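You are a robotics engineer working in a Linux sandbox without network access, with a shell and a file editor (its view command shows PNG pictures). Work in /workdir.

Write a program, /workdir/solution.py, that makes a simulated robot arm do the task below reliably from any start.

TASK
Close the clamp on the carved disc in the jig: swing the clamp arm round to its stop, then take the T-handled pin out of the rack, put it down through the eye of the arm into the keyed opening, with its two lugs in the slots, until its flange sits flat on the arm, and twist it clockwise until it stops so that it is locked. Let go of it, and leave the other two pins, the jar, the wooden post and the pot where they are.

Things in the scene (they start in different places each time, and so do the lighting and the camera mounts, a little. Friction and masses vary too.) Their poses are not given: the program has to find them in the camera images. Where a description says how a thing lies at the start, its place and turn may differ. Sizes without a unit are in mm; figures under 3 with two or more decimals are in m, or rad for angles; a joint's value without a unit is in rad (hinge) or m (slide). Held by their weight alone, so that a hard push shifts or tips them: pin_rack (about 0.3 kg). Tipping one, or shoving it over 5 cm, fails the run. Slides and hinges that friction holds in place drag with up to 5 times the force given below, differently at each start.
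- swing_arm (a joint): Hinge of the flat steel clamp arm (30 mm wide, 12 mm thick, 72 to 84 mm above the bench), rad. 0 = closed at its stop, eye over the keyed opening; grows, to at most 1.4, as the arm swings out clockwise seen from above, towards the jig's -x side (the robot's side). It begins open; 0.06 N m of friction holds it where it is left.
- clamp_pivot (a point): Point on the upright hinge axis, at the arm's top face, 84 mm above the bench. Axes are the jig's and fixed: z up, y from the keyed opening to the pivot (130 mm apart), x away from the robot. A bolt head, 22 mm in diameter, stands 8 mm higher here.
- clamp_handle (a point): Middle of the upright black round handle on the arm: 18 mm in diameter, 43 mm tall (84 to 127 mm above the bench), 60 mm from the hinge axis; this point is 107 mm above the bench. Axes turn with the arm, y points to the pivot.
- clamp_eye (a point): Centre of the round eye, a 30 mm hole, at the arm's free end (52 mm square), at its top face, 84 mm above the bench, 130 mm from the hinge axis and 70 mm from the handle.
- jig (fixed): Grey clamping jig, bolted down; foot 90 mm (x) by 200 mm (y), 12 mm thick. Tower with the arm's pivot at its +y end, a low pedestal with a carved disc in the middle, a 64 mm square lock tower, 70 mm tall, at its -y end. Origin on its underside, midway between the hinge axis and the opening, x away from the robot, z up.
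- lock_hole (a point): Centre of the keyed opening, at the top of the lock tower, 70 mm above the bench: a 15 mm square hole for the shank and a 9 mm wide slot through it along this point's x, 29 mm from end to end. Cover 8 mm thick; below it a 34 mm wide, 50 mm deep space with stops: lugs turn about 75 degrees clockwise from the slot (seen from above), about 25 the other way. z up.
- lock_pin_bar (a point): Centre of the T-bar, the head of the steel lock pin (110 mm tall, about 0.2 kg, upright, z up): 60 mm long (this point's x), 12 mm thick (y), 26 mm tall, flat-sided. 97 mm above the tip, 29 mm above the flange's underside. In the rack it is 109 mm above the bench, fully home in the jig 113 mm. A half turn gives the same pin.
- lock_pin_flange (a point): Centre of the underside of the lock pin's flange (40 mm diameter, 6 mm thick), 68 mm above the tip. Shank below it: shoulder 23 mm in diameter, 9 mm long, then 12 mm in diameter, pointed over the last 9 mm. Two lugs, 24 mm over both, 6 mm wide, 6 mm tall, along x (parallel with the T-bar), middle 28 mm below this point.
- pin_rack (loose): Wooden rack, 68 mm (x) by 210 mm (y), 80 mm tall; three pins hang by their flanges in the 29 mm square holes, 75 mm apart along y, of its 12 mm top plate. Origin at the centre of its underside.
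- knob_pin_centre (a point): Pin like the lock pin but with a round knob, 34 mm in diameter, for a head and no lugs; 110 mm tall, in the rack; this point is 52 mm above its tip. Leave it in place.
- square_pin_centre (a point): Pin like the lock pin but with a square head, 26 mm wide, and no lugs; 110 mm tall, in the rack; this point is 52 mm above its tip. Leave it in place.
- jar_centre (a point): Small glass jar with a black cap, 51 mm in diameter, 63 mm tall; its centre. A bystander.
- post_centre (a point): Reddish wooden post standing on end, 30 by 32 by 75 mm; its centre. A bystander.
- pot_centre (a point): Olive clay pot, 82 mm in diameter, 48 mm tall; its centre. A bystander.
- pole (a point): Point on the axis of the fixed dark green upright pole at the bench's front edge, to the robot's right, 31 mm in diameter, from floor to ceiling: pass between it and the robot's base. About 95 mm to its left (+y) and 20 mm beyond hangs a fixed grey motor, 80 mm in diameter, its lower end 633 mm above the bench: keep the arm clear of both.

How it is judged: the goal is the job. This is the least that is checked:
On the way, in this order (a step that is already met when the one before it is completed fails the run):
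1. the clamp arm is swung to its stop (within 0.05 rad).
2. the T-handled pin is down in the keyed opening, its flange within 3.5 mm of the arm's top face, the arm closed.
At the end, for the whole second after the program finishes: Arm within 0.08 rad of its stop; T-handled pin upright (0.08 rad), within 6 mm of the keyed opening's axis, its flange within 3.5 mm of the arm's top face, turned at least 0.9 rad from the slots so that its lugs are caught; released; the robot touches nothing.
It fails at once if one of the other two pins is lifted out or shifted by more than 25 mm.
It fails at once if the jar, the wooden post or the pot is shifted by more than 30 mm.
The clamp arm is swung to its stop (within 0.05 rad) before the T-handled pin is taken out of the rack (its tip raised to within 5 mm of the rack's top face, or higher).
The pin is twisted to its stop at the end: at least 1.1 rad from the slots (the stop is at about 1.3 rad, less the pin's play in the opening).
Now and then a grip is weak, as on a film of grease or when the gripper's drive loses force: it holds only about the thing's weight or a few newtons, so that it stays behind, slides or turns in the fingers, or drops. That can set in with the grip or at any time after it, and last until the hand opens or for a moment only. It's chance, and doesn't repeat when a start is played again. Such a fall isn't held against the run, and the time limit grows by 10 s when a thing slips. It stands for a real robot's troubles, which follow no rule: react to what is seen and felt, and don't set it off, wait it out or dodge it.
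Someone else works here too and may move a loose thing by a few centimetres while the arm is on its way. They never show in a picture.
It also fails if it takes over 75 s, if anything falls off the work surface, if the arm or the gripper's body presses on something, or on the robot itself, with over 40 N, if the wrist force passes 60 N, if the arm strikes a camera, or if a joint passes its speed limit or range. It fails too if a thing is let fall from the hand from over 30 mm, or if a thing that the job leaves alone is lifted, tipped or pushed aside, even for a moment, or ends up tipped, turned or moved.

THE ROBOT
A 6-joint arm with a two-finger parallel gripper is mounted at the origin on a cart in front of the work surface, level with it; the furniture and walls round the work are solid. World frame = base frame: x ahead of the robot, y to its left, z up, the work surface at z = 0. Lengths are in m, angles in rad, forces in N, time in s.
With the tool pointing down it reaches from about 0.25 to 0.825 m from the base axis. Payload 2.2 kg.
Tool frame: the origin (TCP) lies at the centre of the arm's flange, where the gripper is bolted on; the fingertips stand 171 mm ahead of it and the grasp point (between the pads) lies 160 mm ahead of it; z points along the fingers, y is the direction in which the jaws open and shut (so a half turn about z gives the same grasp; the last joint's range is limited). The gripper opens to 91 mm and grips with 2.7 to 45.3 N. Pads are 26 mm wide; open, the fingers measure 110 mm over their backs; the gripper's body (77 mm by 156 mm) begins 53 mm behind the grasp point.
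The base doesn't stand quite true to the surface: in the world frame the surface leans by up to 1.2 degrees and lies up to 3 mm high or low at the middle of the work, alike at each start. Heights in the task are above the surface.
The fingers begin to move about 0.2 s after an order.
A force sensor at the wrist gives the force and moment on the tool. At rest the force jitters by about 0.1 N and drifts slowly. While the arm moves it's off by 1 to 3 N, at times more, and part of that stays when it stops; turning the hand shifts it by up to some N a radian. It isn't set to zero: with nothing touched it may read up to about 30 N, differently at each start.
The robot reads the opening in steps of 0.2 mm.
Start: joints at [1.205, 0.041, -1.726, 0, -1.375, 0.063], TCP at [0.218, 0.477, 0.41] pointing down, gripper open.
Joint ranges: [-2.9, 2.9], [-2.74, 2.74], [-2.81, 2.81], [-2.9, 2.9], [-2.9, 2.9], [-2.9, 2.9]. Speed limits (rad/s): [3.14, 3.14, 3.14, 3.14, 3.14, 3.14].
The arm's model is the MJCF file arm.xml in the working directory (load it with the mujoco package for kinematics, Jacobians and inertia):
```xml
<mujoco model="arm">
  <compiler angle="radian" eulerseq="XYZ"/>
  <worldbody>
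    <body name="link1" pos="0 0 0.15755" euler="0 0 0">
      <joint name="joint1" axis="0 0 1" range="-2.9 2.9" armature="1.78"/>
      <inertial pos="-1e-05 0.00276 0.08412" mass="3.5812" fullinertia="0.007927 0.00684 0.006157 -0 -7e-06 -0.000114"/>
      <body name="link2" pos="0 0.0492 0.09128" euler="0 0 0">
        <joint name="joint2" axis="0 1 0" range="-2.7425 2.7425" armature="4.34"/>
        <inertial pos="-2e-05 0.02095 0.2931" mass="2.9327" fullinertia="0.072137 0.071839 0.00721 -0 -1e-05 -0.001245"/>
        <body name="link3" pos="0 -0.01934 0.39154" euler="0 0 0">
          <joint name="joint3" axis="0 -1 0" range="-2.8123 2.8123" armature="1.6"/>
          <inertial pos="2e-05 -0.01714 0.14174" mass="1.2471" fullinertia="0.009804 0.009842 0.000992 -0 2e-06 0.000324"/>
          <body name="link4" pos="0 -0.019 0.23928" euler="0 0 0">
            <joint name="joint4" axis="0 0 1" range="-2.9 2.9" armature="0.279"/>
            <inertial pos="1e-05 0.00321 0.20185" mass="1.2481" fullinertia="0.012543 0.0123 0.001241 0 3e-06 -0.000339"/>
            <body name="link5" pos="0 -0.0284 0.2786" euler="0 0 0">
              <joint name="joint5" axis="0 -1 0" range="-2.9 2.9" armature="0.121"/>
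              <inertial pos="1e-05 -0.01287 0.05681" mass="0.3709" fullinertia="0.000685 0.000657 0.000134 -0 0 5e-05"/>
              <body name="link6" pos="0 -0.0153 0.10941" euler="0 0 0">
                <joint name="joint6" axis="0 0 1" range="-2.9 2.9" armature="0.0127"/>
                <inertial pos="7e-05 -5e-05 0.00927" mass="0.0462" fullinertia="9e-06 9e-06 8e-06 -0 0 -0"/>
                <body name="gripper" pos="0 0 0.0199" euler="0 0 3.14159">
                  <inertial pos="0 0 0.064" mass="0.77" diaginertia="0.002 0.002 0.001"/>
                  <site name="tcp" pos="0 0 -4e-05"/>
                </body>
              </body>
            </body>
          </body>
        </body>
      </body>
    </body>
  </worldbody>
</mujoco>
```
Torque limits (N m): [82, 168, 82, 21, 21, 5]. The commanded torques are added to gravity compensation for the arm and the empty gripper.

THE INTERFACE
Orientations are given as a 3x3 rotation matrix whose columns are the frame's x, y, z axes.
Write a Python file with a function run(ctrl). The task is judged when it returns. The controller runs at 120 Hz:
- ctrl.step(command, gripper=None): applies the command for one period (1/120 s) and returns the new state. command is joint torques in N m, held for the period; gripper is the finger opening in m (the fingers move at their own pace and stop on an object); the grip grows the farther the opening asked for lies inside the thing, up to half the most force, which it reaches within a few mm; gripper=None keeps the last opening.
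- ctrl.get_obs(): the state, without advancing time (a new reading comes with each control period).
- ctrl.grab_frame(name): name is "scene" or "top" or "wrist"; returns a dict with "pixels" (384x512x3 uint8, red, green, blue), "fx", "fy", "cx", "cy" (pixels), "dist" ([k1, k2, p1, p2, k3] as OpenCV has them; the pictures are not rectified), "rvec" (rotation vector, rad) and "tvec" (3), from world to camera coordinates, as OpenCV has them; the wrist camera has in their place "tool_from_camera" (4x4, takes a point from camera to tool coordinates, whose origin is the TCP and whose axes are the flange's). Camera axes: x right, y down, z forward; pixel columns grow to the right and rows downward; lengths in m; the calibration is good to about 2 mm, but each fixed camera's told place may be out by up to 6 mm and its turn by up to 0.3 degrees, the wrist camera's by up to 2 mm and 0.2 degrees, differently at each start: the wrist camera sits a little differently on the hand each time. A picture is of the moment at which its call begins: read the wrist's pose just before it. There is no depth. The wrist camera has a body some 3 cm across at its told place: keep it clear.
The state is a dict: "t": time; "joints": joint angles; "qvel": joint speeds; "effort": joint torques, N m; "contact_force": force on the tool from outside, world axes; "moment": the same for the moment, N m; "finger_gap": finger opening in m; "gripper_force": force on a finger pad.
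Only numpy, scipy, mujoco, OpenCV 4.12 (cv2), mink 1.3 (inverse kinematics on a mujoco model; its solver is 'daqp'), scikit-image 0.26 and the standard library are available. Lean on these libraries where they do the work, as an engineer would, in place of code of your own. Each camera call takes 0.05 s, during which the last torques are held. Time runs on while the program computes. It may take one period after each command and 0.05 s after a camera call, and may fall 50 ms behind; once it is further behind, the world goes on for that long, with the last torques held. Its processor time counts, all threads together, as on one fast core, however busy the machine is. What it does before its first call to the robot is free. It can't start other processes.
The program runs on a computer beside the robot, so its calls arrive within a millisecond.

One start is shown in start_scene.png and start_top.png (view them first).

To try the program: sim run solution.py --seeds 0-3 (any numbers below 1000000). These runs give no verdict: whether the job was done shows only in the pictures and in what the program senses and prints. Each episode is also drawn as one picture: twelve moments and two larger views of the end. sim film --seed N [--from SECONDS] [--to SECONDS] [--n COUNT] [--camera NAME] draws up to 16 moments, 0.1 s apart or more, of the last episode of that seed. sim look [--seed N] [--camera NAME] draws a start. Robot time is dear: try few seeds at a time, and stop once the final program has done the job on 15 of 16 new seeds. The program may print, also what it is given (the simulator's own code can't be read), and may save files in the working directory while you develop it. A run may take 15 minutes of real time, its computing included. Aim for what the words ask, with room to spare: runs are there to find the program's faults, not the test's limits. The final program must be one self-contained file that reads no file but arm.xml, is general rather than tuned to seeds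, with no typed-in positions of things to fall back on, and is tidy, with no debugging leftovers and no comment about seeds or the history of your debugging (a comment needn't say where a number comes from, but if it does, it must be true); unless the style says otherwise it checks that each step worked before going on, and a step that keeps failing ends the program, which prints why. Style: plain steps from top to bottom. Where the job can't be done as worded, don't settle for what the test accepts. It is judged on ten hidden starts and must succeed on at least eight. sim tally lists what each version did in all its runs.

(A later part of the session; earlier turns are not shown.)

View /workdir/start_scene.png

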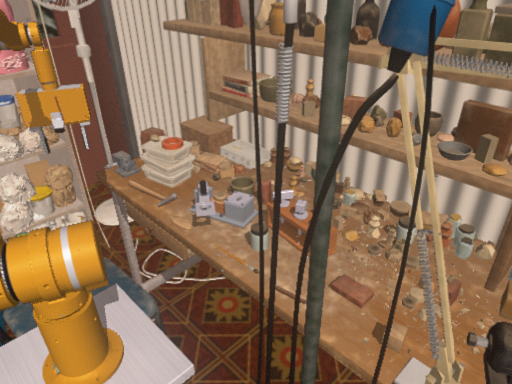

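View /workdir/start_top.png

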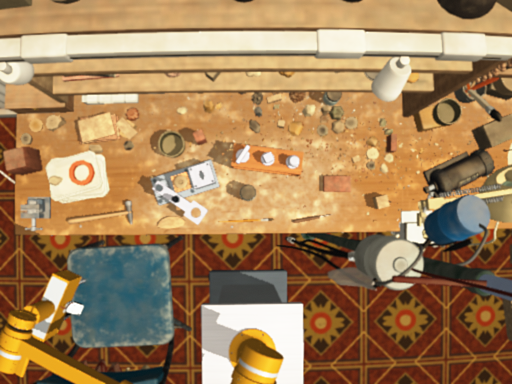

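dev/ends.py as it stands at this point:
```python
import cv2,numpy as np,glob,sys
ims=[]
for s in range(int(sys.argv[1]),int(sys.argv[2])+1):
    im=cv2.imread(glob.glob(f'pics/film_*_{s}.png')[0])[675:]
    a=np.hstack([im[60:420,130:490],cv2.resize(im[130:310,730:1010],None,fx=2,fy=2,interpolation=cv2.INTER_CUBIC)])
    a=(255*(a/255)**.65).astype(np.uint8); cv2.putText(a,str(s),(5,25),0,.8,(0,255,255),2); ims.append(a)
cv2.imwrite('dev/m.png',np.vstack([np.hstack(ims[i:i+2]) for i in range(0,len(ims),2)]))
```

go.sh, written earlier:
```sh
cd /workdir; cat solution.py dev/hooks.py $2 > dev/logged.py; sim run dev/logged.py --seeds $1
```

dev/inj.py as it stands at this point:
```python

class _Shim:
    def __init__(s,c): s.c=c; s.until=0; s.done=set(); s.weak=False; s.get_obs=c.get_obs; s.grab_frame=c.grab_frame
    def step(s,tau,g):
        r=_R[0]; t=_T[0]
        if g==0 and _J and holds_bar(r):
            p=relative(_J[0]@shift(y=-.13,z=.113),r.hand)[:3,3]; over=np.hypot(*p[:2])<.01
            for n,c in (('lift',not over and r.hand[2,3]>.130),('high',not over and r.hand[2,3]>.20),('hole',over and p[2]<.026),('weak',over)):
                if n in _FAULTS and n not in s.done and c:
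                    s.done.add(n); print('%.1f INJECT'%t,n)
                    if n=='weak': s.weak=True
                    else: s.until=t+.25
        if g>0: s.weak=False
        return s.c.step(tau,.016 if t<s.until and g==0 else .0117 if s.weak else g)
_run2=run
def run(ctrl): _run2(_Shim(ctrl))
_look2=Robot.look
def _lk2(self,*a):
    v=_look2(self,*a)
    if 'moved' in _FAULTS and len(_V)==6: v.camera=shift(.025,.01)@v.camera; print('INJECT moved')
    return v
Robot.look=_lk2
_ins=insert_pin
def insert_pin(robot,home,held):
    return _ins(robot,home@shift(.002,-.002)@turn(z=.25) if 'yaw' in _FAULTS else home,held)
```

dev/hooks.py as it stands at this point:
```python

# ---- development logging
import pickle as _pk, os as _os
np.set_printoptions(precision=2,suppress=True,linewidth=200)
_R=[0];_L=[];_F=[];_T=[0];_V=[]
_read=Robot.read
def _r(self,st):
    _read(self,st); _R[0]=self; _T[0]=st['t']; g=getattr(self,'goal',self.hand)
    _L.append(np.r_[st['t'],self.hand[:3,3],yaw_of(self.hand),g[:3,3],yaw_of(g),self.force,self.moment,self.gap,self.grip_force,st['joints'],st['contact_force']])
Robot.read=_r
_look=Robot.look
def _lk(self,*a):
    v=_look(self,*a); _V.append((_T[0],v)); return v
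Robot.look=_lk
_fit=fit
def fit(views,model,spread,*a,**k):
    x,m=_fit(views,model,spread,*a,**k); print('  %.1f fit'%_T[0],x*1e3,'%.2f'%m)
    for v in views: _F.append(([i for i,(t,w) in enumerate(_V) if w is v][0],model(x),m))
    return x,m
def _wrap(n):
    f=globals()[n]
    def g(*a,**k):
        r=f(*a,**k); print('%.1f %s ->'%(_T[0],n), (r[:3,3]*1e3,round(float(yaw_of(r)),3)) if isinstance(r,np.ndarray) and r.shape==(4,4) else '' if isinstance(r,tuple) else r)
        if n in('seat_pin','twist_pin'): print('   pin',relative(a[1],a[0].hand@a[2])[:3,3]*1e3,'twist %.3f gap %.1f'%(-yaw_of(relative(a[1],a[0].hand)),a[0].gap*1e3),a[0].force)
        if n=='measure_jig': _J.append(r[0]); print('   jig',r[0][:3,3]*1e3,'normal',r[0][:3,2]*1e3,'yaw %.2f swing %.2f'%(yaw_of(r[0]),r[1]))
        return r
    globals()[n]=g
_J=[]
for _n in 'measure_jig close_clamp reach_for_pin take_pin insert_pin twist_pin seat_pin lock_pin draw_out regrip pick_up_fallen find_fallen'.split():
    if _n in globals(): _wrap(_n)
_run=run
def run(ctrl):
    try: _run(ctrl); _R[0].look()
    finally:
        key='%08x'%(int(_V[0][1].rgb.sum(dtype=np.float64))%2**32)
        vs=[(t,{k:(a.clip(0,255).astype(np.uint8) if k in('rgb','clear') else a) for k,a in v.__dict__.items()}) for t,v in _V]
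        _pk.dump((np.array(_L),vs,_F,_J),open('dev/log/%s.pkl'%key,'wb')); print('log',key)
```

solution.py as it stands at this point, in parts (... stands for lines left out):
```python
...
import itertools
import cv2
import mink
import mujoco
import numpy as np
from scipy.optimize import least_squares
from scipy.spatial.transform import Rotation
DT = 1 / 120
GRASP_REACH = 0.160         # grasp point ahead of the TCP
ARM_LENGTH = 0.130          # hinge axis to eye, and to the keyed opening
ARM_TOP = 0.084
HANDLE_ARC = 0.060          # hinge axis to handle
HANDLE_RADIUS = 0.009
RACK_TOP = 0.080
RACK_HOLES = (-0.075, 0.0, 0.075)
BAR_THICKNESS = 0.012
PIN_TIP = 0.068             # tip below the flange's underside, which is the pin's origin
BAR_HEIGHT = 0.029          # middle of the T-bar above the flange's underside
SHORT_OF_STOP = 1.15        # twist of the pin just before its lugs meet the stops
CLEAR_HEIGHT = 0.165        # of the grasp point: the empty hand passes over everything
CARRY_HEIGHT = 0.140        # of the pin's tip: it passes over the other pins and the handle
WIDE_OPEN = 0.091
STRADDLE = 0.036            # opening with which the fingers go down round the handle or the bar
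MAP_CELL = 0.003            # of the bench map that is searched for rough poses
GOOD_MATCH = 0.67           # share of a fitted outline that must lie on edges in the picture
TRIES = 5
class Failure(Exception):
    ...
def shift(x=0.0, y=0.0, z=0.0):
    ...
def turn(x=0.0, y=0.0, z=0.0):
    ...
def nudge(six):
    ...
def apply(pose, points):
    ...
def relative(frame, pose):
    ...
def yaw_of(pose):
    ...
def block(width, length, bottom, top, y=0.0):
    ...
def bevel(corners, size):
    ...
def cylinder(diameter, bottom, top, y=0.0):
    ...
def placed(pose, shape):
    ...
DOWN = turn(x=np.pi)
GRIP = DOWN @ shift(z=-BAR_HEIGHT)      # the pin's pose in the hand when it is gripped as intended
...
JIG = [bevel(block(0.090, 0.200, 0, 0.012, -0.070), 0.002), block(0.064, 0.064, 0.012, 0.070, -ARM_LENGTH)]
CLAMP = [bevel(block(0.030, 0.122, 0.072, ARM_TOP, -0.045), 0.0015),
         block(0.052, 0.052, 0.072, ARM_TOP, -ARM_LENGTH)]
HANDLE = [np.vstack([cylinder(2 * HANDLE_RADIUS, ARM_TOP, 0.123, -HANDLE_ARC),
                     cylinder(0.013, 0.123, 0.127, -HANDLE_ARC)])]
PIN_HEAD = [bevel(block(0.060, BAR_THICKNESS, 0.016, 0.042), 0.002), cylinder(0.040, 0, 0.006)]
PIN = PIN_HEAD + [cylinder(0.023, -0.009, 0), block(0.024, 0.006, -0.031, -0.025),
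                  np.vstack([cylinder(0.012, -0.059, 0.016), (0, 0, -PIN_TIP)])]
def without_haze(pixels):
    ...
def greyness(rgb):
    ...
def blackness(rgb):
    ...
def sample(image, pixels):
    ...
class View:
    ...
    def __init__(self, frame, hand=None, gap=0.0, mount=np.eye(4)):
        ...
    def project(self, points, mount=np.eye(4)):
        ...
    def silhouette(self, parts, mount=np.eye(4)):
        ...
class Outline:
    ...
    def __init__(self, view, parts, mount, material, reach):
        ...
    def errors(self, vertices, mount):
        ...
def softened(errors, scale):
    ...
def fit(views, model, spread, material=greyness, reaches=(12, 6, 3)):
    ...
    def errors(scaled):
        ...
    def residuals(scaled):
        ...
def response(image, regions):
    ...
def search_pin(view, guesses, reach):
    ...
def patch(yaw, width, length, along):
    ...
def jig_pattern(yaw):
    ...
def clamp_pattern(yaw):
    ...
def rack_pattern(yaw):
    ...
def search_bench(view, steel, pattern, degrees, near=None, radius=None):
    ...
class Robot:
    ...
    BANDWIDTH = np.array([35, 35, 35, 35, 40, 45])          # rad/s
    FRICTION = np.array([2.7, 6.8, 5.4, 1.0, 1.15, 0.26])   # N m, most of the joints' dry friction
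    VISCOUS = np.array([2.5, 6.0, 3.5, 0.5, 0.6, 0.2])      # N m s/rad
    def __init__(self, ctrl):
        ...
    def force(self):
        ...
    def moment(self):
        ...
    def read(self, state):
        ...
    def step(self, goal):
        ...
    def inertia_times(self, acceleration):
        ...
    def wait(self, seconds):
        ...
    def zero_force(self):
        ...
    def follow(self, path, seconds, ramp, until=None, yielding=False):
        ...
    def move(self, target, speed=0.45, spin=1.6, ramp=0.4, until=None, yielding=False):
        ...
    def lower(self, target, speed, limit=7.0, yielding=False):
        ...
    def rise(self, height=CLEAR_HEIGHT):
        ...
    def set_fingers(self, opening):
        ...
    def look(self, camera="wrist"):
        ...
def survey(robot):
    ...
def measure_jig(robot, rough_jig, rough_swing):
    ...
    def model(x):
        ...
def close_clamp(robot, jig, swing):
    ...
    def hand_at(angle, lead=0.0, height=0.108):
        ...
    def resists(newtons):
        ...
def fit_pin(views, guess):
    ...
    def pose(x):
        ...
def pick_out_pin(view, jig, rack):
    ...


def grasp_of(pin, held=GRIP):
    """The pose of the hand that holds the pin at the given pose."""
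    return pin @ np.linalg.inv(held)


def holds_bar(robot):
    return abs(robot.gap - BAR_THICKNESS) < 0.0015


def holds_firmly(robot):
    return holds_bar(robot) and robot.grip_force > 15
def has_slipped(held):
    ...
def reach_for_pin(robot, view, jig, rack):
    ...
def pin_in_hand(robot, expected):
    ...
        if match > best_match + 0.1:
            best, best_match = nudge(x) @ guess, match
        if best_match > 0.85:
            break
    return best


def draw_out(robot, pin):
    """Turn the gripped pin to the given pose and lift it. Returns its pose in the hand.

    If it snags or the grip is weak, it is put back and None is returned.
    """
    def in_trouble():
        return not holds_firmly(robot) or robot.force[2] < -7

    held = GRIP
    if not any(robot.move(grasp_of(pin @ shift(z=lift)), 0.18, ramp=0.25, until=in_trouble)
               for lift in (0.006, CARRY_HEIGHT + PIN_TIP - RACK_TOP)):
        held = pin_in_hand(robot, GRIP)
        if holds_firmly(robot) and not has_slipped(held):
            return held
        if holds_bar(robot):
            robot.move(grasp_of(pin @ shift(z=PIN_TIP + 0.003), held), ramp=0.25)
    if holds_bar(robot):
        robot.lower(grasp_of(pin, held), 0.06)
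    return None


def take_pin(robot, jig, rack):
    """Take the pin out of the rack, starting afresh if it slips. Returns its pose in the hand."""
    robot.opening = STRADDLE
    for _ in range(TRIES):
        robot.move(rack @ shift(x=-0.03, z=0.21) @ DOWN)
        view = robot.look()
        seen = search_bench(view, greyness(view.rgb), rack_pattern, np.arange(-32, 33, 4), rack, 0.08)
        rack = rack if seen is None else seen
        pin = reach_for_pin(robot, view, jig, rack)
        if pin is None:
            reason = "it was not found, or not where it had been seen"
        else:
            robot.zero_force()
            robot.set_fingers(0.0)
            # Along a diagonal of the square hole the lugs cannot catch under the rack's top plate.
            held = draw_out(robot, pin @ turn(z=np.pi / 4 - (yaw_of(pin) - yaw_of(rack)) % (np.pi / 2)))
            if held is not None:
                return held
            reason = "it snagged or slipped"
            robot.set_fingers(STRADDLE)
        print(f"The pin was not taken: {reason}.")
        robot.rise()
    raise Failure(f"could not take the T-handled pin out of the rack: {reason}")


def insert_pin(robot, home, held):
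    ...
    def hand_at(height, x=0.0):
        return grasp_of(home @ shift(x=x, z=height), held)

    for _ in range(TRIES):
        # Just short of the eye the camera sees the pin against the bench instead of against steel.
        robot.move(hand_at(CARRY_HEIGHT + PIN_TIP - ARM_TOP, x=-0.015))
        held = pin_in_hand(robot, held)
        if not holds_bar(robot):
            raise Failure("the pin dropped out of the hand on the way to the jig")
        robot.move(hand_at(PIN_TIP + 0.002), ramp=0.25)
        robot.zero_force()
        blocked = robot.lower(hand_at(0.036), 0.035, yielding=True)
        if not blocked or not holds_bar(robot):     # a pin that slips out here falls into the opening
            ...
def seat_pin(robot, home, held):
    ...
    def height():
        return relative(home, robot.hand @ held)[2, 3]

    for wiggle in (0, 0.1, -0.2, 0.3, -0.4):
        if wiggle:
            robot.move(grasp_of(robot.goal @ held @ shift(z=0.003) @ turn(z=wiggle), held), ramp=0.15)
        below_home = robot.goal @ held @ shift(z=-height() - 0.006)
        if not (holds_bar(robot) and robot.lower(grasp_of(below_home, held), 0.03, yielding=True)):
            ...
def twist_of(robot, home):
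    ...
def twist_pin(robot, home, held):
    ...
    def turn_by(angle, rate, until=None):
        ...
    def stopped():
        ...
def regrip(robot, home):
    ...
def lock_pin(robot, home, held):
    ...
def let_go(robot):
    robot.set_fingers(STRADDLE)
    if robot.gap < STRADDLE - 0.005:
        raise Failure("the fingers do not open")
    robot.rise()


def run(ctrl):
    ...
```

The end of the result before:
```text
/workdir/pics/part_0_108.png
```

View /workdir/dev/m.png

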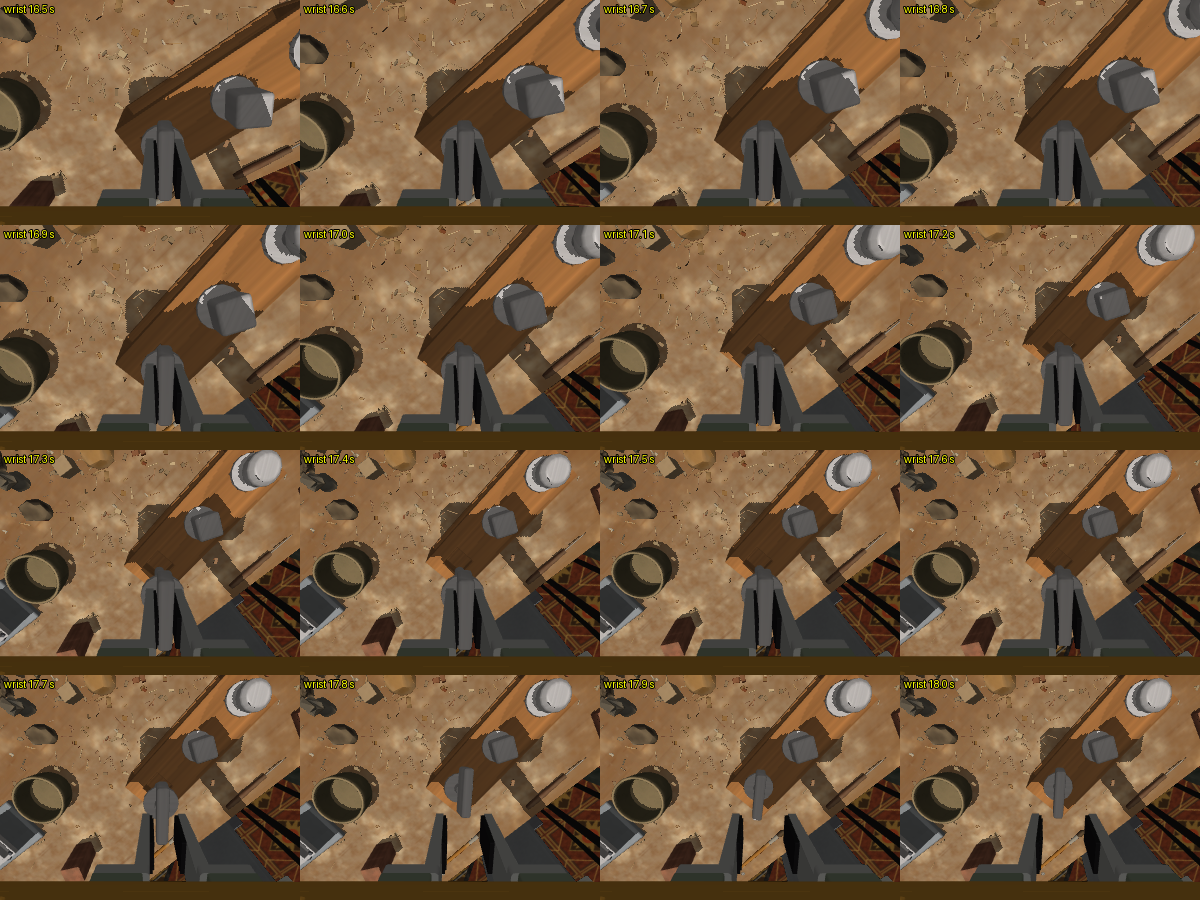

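```bash
cd /workdir; python - <<'E'
s=open('solution.py').read()
def rep(a,b):
    global s
    assert s.count(a)==1,a
    s=s.replace(a,b)
def between(a,b,new):
    global s
    i=s.index(a); j=s.index(b,i); s=s[:i]+new+s[j:]
rep("def holds_bar(robot):",'''def is_empty(robot):
    return robot.gap < BAR_THICKNESS / 2


def holds_bar(robot):''')
between("def draw_out","def take_pin",'''def draw_out(robot, pin):
    """Turn the gripped pin to the given pose and lift it.

    Returns its pose in the hand, or None if it snags or the grip is weak.
    """
    def in_trouble():
        return not holds_firmly(robot) or robot.force[2] < -7

    for lift in (0.006, CARRY_HEIGHT + PIN_TIP - RACK_TOP):
        if robot.move(grasp_of(pin @ shift(z=lift)), 0.18, ramp=0.25, until=in_trouble):
            return None
    held = pin_in_hand(robot, GRIP)
    return held if holds_firmly(robot) and not has_slipped(held) else None


def put_back(robot, pin):
    """Lower the pin to its place in the rack, and let go only once it is seen to be down."""
    held = GRIP
    for _ in range(TRIES):
        held = pin_in_hand(robot, held)
        height = relative(pin, robot.hand @ held)[2, 3]
        if is_empty(robot) or height < 0.012:
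            robot.set_fingers(STRADDLE)
            return
        robot.move(grasp_of(pin @ shift(z=min(height, PIN_TIP) + 0.002), held), 0.2, ramp=0.2)
        robot.zero_force()
        robot.lower(grasp_of(pin, held), 0.06)
    raise Failure("the pin does not go back into the rack")


''')
rep('''            held = draw_out(robot, pin @ turn(z=np.pi / 4 - (yaw_of(pin) - yaw_of(rack)) % (np.pi / 2)))
''','''            pin = pin @ turn(z=np.pi / 4 - (yaw_of(pin) - yaw_of(rack)) % (np.pi / 2))
            held = draw_out(robot, pin)
''')
rep('''slipped"
            robot.set_fingers(STRADDLE)''','''slipped"
            put_back(robot, pin)''')
rep('''        if not holds_bar(robot):
            raise Failure("the pin dropped''','''        if is_empty(robot):
            raise Failure("the pin dropped''')
rep("if not blocked or not holds_bar(robot):     #","if not blocked or is_empty(robot):      #")
rep('''held), ramp=0.15)
        below_home''','''held), ramp=0.15)
            robot.zero_force()
        below_home''')
rep("if not (holds_bar(robot) and robot.lower(grasp_of(below_home, held), 0.03, yielding=True)):","if is_empty(robot) or not robot.lower(grasp_of(below_home, held), 0.03, yielding=True):")
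open('solution.py','w').write(s)
t=open('dev/inj.py').read()
t=t.replace("('weak',over))","('weak',over),('weak1',not over and r.hand[2,3]>.17),('weak2',not over and r.hand[2,3]>.22))").replace("n=='weak'","n[:4]=='weak'").replace("s.until=t+.25","s.until=t+.4").replace(".016 if",".02 if")
open('dev/inj.py','w').write(t)
h=open('dev/hooks.py').read().replace("pick_up_fallen","put_back"); open('dev/hooks.py','w').write(h)
E
(echo "_FAULTS={'weak1','weak2','hole'}"; cat dev/inj.py) > dev/i1.py; sh dev/go.sh 108 dev/i1.py; sim tally | tail -2
```

```text
seed 108: ran (41.5 s, 1.85 s of it while the program computed)
  peaks (forces smoothed over 0.04 s; joint_speed as a share of its limit): {'wrist_N': 12.27, 'joint_speed': 0.61}
  printed:
      5.0 fit [-0.24  6.19 -3.38 -0.25 17.66  9.97 32.87  0.07 -0.92 -0.37  0.94 -0.28 -0.11] 0.90
    5.0 measure_jig -> 
       jig [651.41 296.18  -3.38] normal [ 17.6   -1.51 999.84] yaw -0.09 swing 0.66
      11.2 fit [10.69] 0.69
    11.2 close_clamp -> None
      12.7 fit [-2.14  0.77  0.66 -8.38] 0.24
      12.7 fit [-0.27 -0.48 -0.77 43.07] 0.55
      12.7 fit [ -0.56   0.42  -2.69 -18.12] 1.00
      14.1 fit [-0.2   0.18 -0.86  2.74] 1.00
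      15.3 fit [-0.04 -0.03  0.1  -0.24] 0.99
    15.5 reach_for_pin -> (array([ 535.03, -105.8 ,   74.52]), -0.016)
    17.3 INJECT weak1
    17.6 INJECT weak2
    17.6 draw_out -> None
      17.8 fit [-0.17 -0.06 -0.86  0.05  4.74 -0.09] 1.00
      19.8 fit [ 0.    0.01  0.36 -0.07 -5.42 -0.1 ] 0.77
      19.8 fit [  0.44   0.11   3.93  -0.09 141.23  -0.14] 0.70
      19.8 fit [ -0.85  -0.16  -4.77   0.01 -90.79   0.08] 0.50
      19.8 fit [ -0.57   0.13  -9.49  -0.08 -11.39   0.01] 0.86
      19.8 fit [ 0.29  0.24  1.08 -0.22 93.53 -0.03] 0.48
      19.8 fit [ -0.2    0.1    0.25  -0.09 -21.88  -0.01] 0.05
    20.6 put_back -> None
    The pin was not taken: it snagged or slipped.
      22.3 fit [ -1.67   0.14   1.16 -42.02] 0.25
      22.3 fit [-0.48 -0.53 -0.54 36.  ] 0.55
      22.3 fit [ -0.95  -0.65  -3.15 -56.99] 1.00
      23.7 fit [-0.63  0.14 -1.29  4.75] 1.00
      24.9 fit [-0.07 -0.02  0.16 -1.16] 0.99
    25.2 reach_for_pin -> (array([ 534.88, -105.83,   73.79]), -0.752)
      27.4 fit [-0.13  0.04 -0.98 -0.11 -2.26 -0.06] 1.00
    27.4 draw_out -> (array([-0.19,  0.04, 28.02]), -0.0)
    27.4 take_pin -> (array([-0.19,  0.04, 28.02]), -0.0)
      28.6 fit [0.04 0.01 0.19 0.42 2.9  0.01] 0.82
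      28.6 fit [ 0.47 -0.39  7.47  0.09 75.28 -0.19] 0.41
      28.6 fit [ -0.81  -0.18  -3.92   0.22 -85.46  -0.02] 0.41
      28.6 fit [-0.53  0.14 -9.5   0.29  0.02  0.05] 0.82
      28.6 fit [ 0.25 -0.36  3.72  0.23 54.78 -0.05] 0.44
      28.6 fit [ -0.14  -0.12  -0.21   0.07 -17.24  -0.02] 0.07
    30.5 insert_pin -> (array([-0.07,  0.04, 28.21]), -0.0)
    30.9 INJECT hole
    34.0 seat_pin -> False
       pin [0.17 0.08 5.3 ] twist 0.199 gap 11.8 [-0.82 -1.12  9.16]
    The pin slipped or did not lock: gripping it anew.
    36.2 regrip -> None
    36.2 seat_pin -> True
       pin [ 0.06  0.02 -0.14] twist 0.199 gap 11.8 [-1.06 -0.69  7.17]
    38.6 twist_pin -> True
       pin [0.17 0.09 0.68] twist 1.303 gap 11.8 [-0.2  -0.21 -1.97]
    38.6 lock_pin -> None
    The clamp is closed and the pin is locked, 1.30 rad from the slots.
    log 037dab0d
seed 108 drawn, picture: /workdir/pics/film_31_108.png
1 run
version 9, dev/logged.py: 1 runs, on seeds 108; peak wrist force 12 N, highest fall 8 mm, largest shift of a thing to be left alone 0 mm
The program as it stands hasn't run.
```

```bash
cd /workdir; sed -n '/^def draw_out/,/^def twist_of/p' solution.py; sim run solution.py --seeds 200-207 | grep -v drawn; python dev/ends.py 200 207; sim tally | tail -1
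```

View /workdir/dev/m.png

```text
def draw_out(robot, pin):
    """Turn the gripped pin to the given pose and lift it.

    Returns its pose in the hand, or None if it snags or the grip is weak.
    """
    def in_trouble():
        return not holds_firmly(robot) or robot.force[2] < -7

    for lift in (0.006, CARRY_HEIGHT + PIN_TIP - RACK_TOP):
        if robot.move(grasp_of(pin @ shift(z=lift)), 0.18, ramp=0.25, until=in_trouble):
            return None
    held = pin_in_hand(robot, GRIP)
    return held if holds_firmly(robot) and not has_slipped(held) else None


def put_back(robot, pin):
    """Lower the pin to its place in the rack, and let go only once it is seen to be down."""
    held = GRIP
    for _ in range(TRIES):
        held = pin_in_hand(robot, held)
        height = relative(pin, robot.hand @ held)[2, 3]
        if is_empty(robot) or height < 0.012:
            robot.set_fingers(STRADDLE)
            return
        robot.move(grasp_of(pin @ shift(z=min(height, PIN_TIP) + 0.002), held), 0.2, ramp=0.2)
        robot.zero_force()
        robot.lower(grasp_of(pin, held), 0.06)
    raise Failure("the pin does not go back into the rack")


def take_pin(robot, jig, rack):
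    """Take the pin out of the rack, starting afresh if it slips. Returns its pose in the hand."""
    robot.opening = STRADDLE
    for _ in range(TRIES):
        robot.move(rack @ shift(x=-0.03, z=0.21) @ DOWN)
        view = robot.look()
        seen = search_bench(view, greyness(view.rgb), rack_pattern, np.arange(-32, 33, 4), rack, 0.08)
        rack = rack if seen is None else seen
        pin = reach_for_pin(robot, view, jig, rack)
        if pin is None:
            reason = "it was not found, or not where it had been seen"
        else:
            robot.zero_force()
            robot.set_fingers(0.0)
            # Along a diagonal of the square hole the lugs cannot catch under the rack's top plate.
            pin = pin @ turn(z=np.pi / 4 - (yaw_of(pin) - yaw_of(rack)) % (np.pi / 2))
            held = draw_out(robot, pin)
            if held is not None:
                return held
            reason = "it snagged or slipped"
            put_back(robot, pin)
        print(f"The pin was not taken: {reason}.")
        robot.rise()
    raise Failure(f"could not take the T-handled pin out of the rack: {reason}")


def insert_pin(robot, home, held):
    """Carry the pin to the jig and put its shank through the eye into the keyed opening."""
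    def hand_at(height, x=0.0):
        return grasp_of(home @ shift(x=x, z=height), held)

    for _ in range(TRIES):
        # Just short of the eye the camera sees the pin against the bench instead of against steel.
        robot.move(hand_at(CARRY_HEIGHT + PIN_TIP - ARM_TOP, x=-0.015))
        held = pin_in_hand(robot, held)
        if is_empty(robot):
            raise Failure("the pin dropped out of the hand on the way to the jig")
        robot.move(hand_at(PIN_TIP + 0.002), ramp=0.25)
        robot.zero_force()
        blocked = robot.lower(hand_at(0.036), 0.035, yielding=True)
        if not blocked or is_empty(robot):      # a pin that slips out here falls into the opening
            return held
        robot.move(hand_at(PIN_TIP + 0.01))
    raise Failure("the pin's tip does not enter the keyed opening")


def seat_pin(robot, home, held):
    """Press the pin down, turning it to and fro if the lugs miss the slots. True if the flange lands."""
    def height():
        return relative(home, robot.hand @ held)[2, 3]

    for wiggle in (0, 0.1, -0.2, 0.3, -0.4):
        if wiggle:
            robot.move(grasp_of(robot.goal @ held @ shift(z=0.003) @ turn(z=wiggle), held), ramp=0.15)
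            robot.zero_force()
        below_home = robot.goal @ held @ shift(z=-height() - 0.006)
        if is_empty(robot) or not robot.lower(grasp_of(below_home, held), 0.03, yielding=True):
            return False
        if height() < 0.004:
            return holds_bar(robot)
    return False


def twist_of(robot, home):
seed 200: ran (27.22 s, 1.1 s of it while the program computed)
  peaks (forces smoothed over 0.04 s; joint_speed as a share of its limit): {'wrist_N': 12.24, 'joint_speed': 0.53}
  printed:
    The clamp is closed and the pin is locked, 1.31 rad from the slots.
seed 201: ran (27.04 s, 1.09 s of it while the program computed)
  peaks (forces smoothed over 0.04 s; joint_speed as a share of its limit): {'wrist_N': 11.65, 'joint_speed': 0.53}
  printed:
    The clamp is closed and the pin is locked, 1.30 rad from the slots.
seed 202: ran (27.45 s, 1.02 s of it while the program computed)
  peaks (forces smoothed over 0.04 s; joint_speed as a share of its limit): {'wrist_N': 11.78, 'joint_speed': 0.53}
  printed:
    The clamp is closed and the pin is locked, 1.30 rad from the slots.
seed 203: ran (27.17 s, 1.07 s of it while the program computed)
  peaks (forces smoothed over 0.04 s; joint_speed as a share of its limit): {'wrist_N': 10.79, 'joint_speed': 0.73}
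  printed:
    The clamp is closed and the pin is locked, 1.30 rad from the slots.
seed 204: ran (27.16 s, 1.28 s of it while the program computed)
  peaks (forces smoothed over 0.04 s; joint_speed as a share of its limit): {'wrist_N': 12.43, 'joint_speed': 0.53}
  printed:
    The clamp is closed and the pin is locked, 1.30 rad from the slots.
seed 205: ran (27.24 s, 0.92 s of it while the program computed)
  peaks (forces smoothed over 0.04 s; joint_speed as a share of its limit): {'wrist_N': 14.49, 'joint_speed': 0.53}
  printed:
    The clamp is closed and the pin is locked, 1.30 rad from the slots.
seed 206: ran (27.02 s, 1.14 s of it while the program computed)
  peaks (forces smoothed over 0.04 s; joint_speed as a share of its limit): {'wrist_N': 12.29, 'joint_speed': 0.62}
  printed:
    The clamp is closed and the pin is locked, 1.30 rad from the slots.
seed 207: ran (27.61 s, 1.27 s of it while the program computed)
  peaks (forces smoothed over 0.04 s; joint_speed as a share of its limit): {'wrist_N': 14.14, 'joint_speed': 0.72}
  printed:
    The clamp is closed and the pin is locked, 1.30 rad from the slots.
8 run
version 10, solution.py as it stands: 8 runs, on seeds 200-207; peak wrist force 14 N, highest fall 0 mm, largest shift of a thing to be left alone 0 mm
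```

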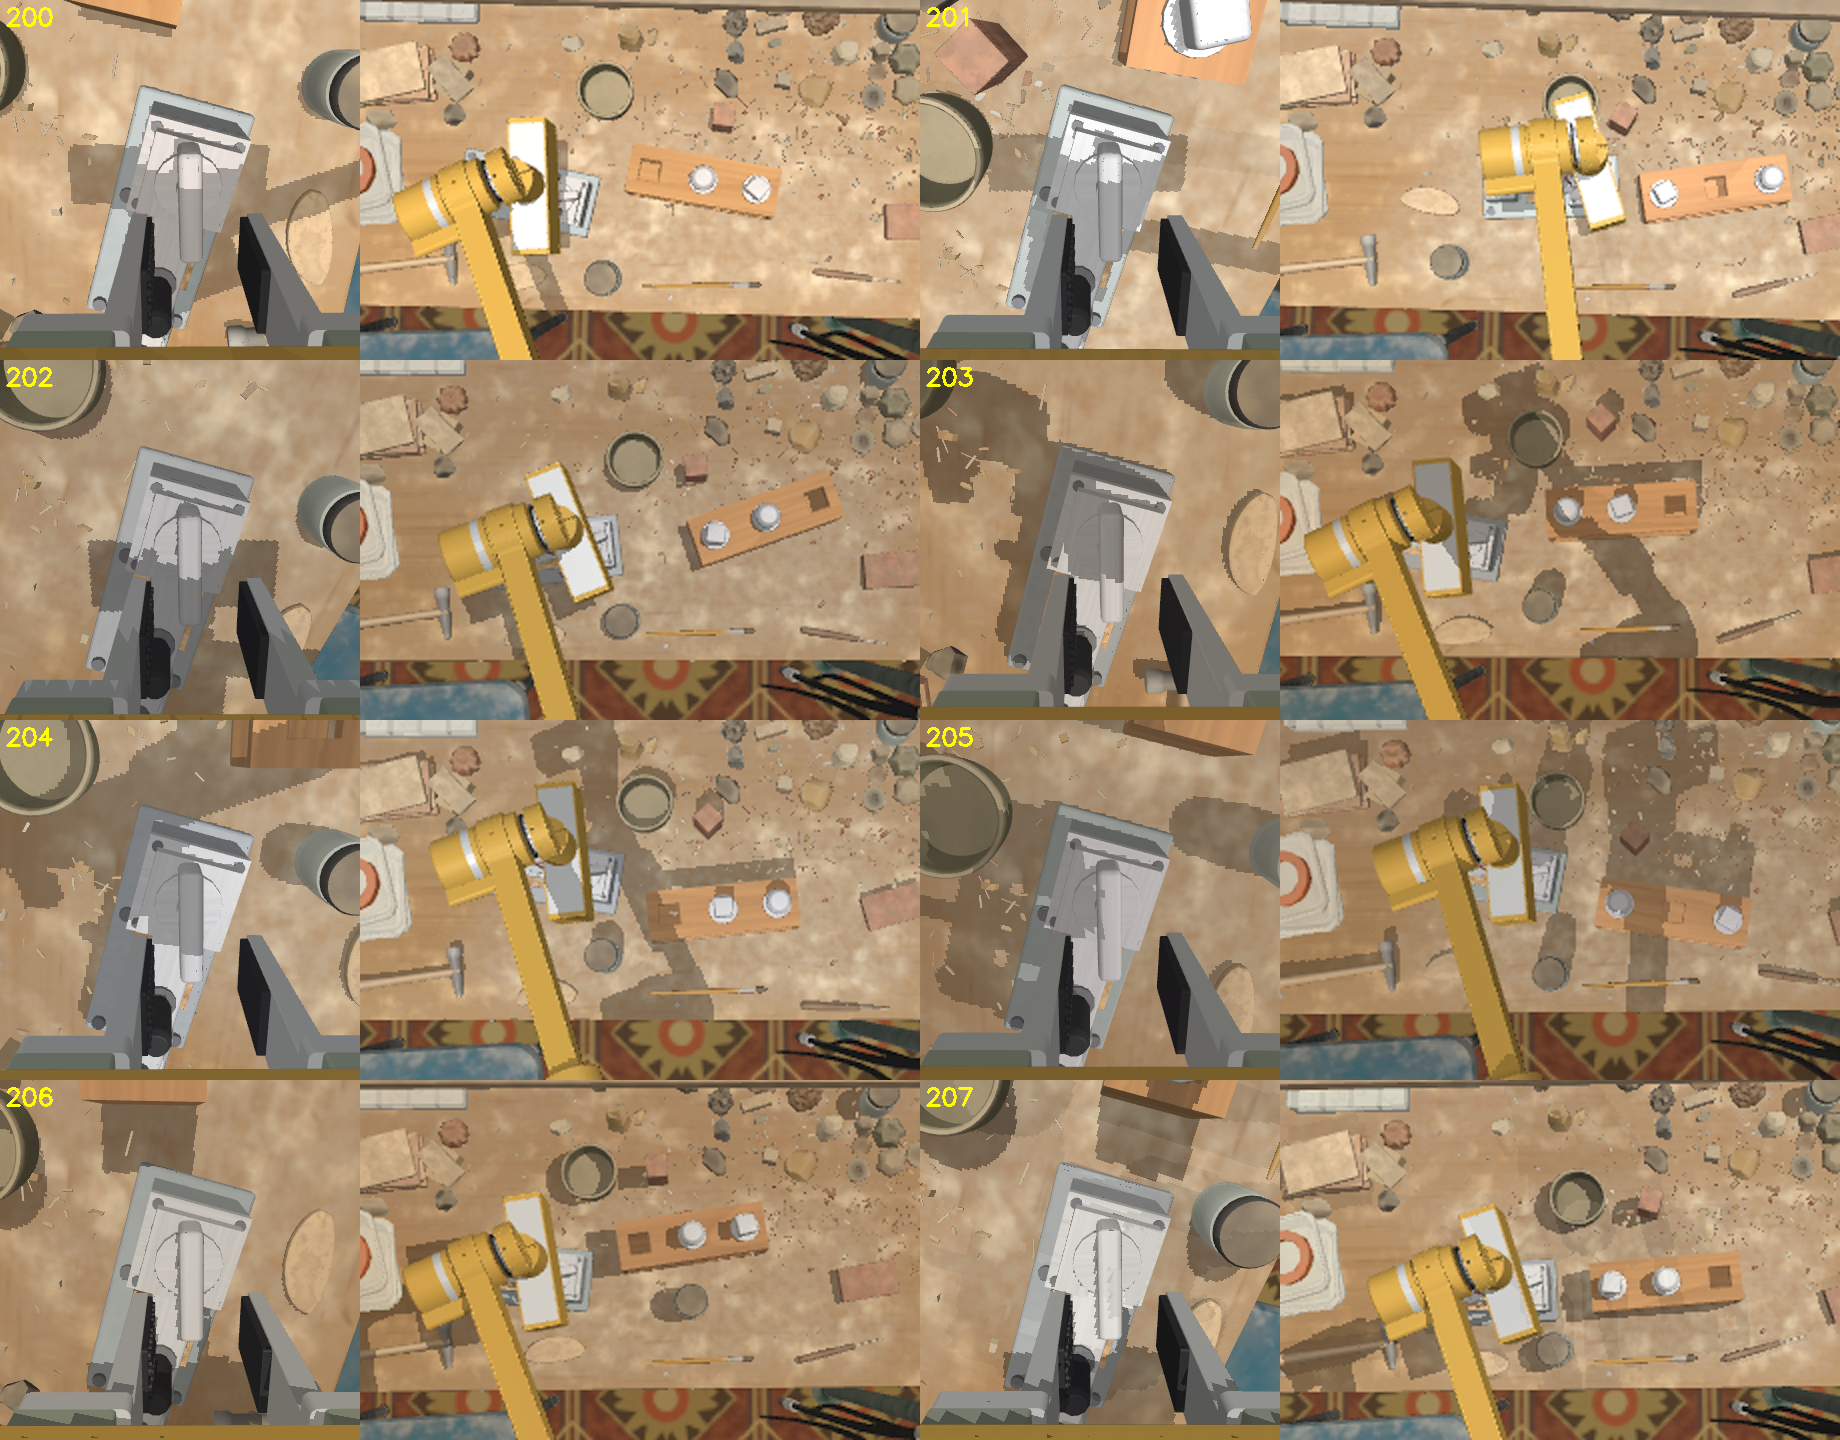

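```bash
cd /workdir; sim run solution.py --seeds 208-215 | grep -v drawn; python dev/ends.py 208 215; sim tally | tail -4
```

View /workdir/dev/m.png

```text
seed 208: ran (26.92 s, 1.08 s of it while the program computed)
  peaks (forces smoothed over 0.04 s; joint_speed as a share of its limit): {'wrist_N': 14.59, 'joint_speed': 0.53}
  printed:
    The clamp is closed and the pin is locked, 1.30 rad from the slots.
seed 209: ran (27.92 s, 1.04 s of it while the program computed)
  peaks (forces smoothed over 0.04 s; joint_speed as a share of its limit): {'wrist_N': 13.68, 'joint_speed': 0.7}
  printed:
    The clamp is closed and the pin is locked, 1.30 rad from the slots.
seed 210: ran (27.47 s, 1.05 s of it while the program computed)
  peaks (forces smoothed over 0.04 s; joint_speed as a share of its limit): {'wrist_N': 10.64, 'joint_speed': 0.72}
  printed:
    The clamp is closed and the pin is locked, 1.30 rad from the slots.
seed 211: ran (27.73 s, 1.03 s of it while the program computed)
  peaks (forces smoothed over 0.04 s; joint_speed as a share of its limit): {'wrist_N': 12.67, 'joint_speed': 0.53}
  printed:
    The clamp is closed and the pin is locked, 1.30 rad from the slots.
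seed 212: ran (28.11 s, 1.14 s of it while the program computed)
  peaks (forces smoothed over 0.04 s; joint_speed as a share of its limit): {'wrist_N': 10.32, 'joint_speed': 0.69}
  printed:
    The clamp is closed and the pin is locked, 1.30 rad from the slots.
seed 213: ran (28.47 s, 1.07 s of it while the program computed)
  peaks (forces smoothed over 0.04 s; joint_speed as a share of its limit): {'wrist_N': 14.21, 'joint_speed': 0.74}
  printed:
    The clamp is closed and the pin is locked, 1.30 rad from the slots.
seed 214: ran (27.82 s, 1.19 s of it while the program computed)
  peaks (forces smoothed over 0.04 s; joint_speed as a share of its limit): {'wrist_N': 12.41, 'joint_speed': 0.53}
  printed:
    The clamp is closed and the pin is locked, 1.30 rad from the slots.
seed 215: ran (27.58 s, 1.09 s of it while the program computed)
  peaks (forces smoothed over 0.04 s; joint_speed as a share of its limit): {'wrist_N': 13.04, 'joint_speed': 0.53}
  printed:
    The clamp is closed and the pin is locked, 1.30 rad from the slots.
8 run
version 7, dev/logged.py: 1 runs, on seeds 20; peak wrist force 12 N, highest fall 43 mm, largest shift of a thing to be left alone 0 mm
version 8, solution.py: 16 runs, on seeds 100-115; peak wrist force 14 N, highest fall 67 mm, largest shift of a thing to be left alone 1 mm
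version 9, dev/logged.py: 1 runs, on seeds 108; peak wrist force 12 N, highest fall 8 mm, largest shift of a thing to be left alone 0 mm
version 10, solution.py as it stands: 16 runs, on seeds 200-215; peak wrist force 15 N, highest fall 0 mm, largest shift of a thing to be left alone 0 mm
```

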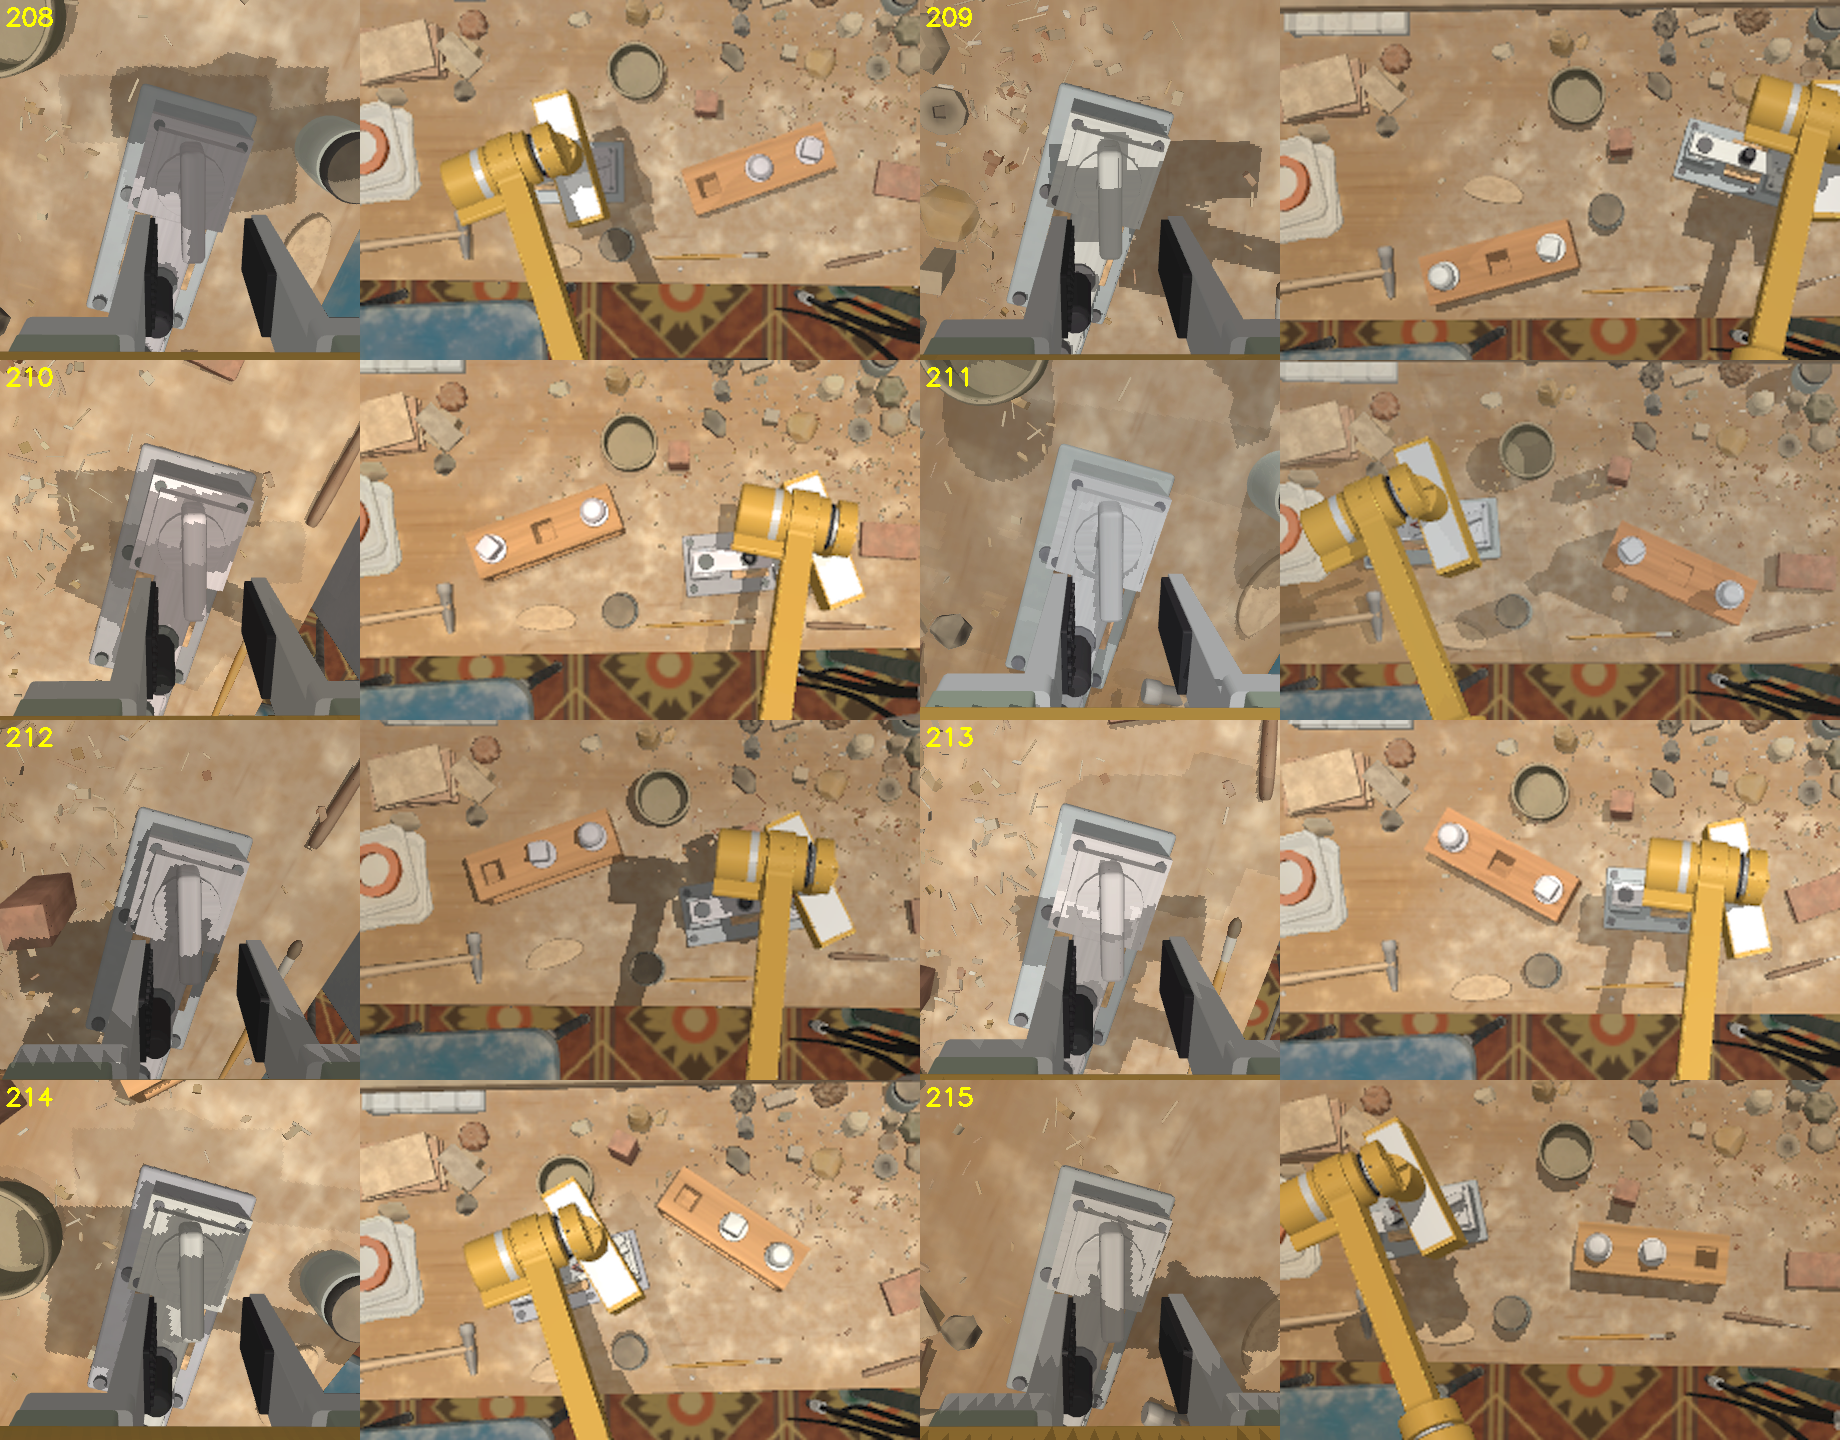

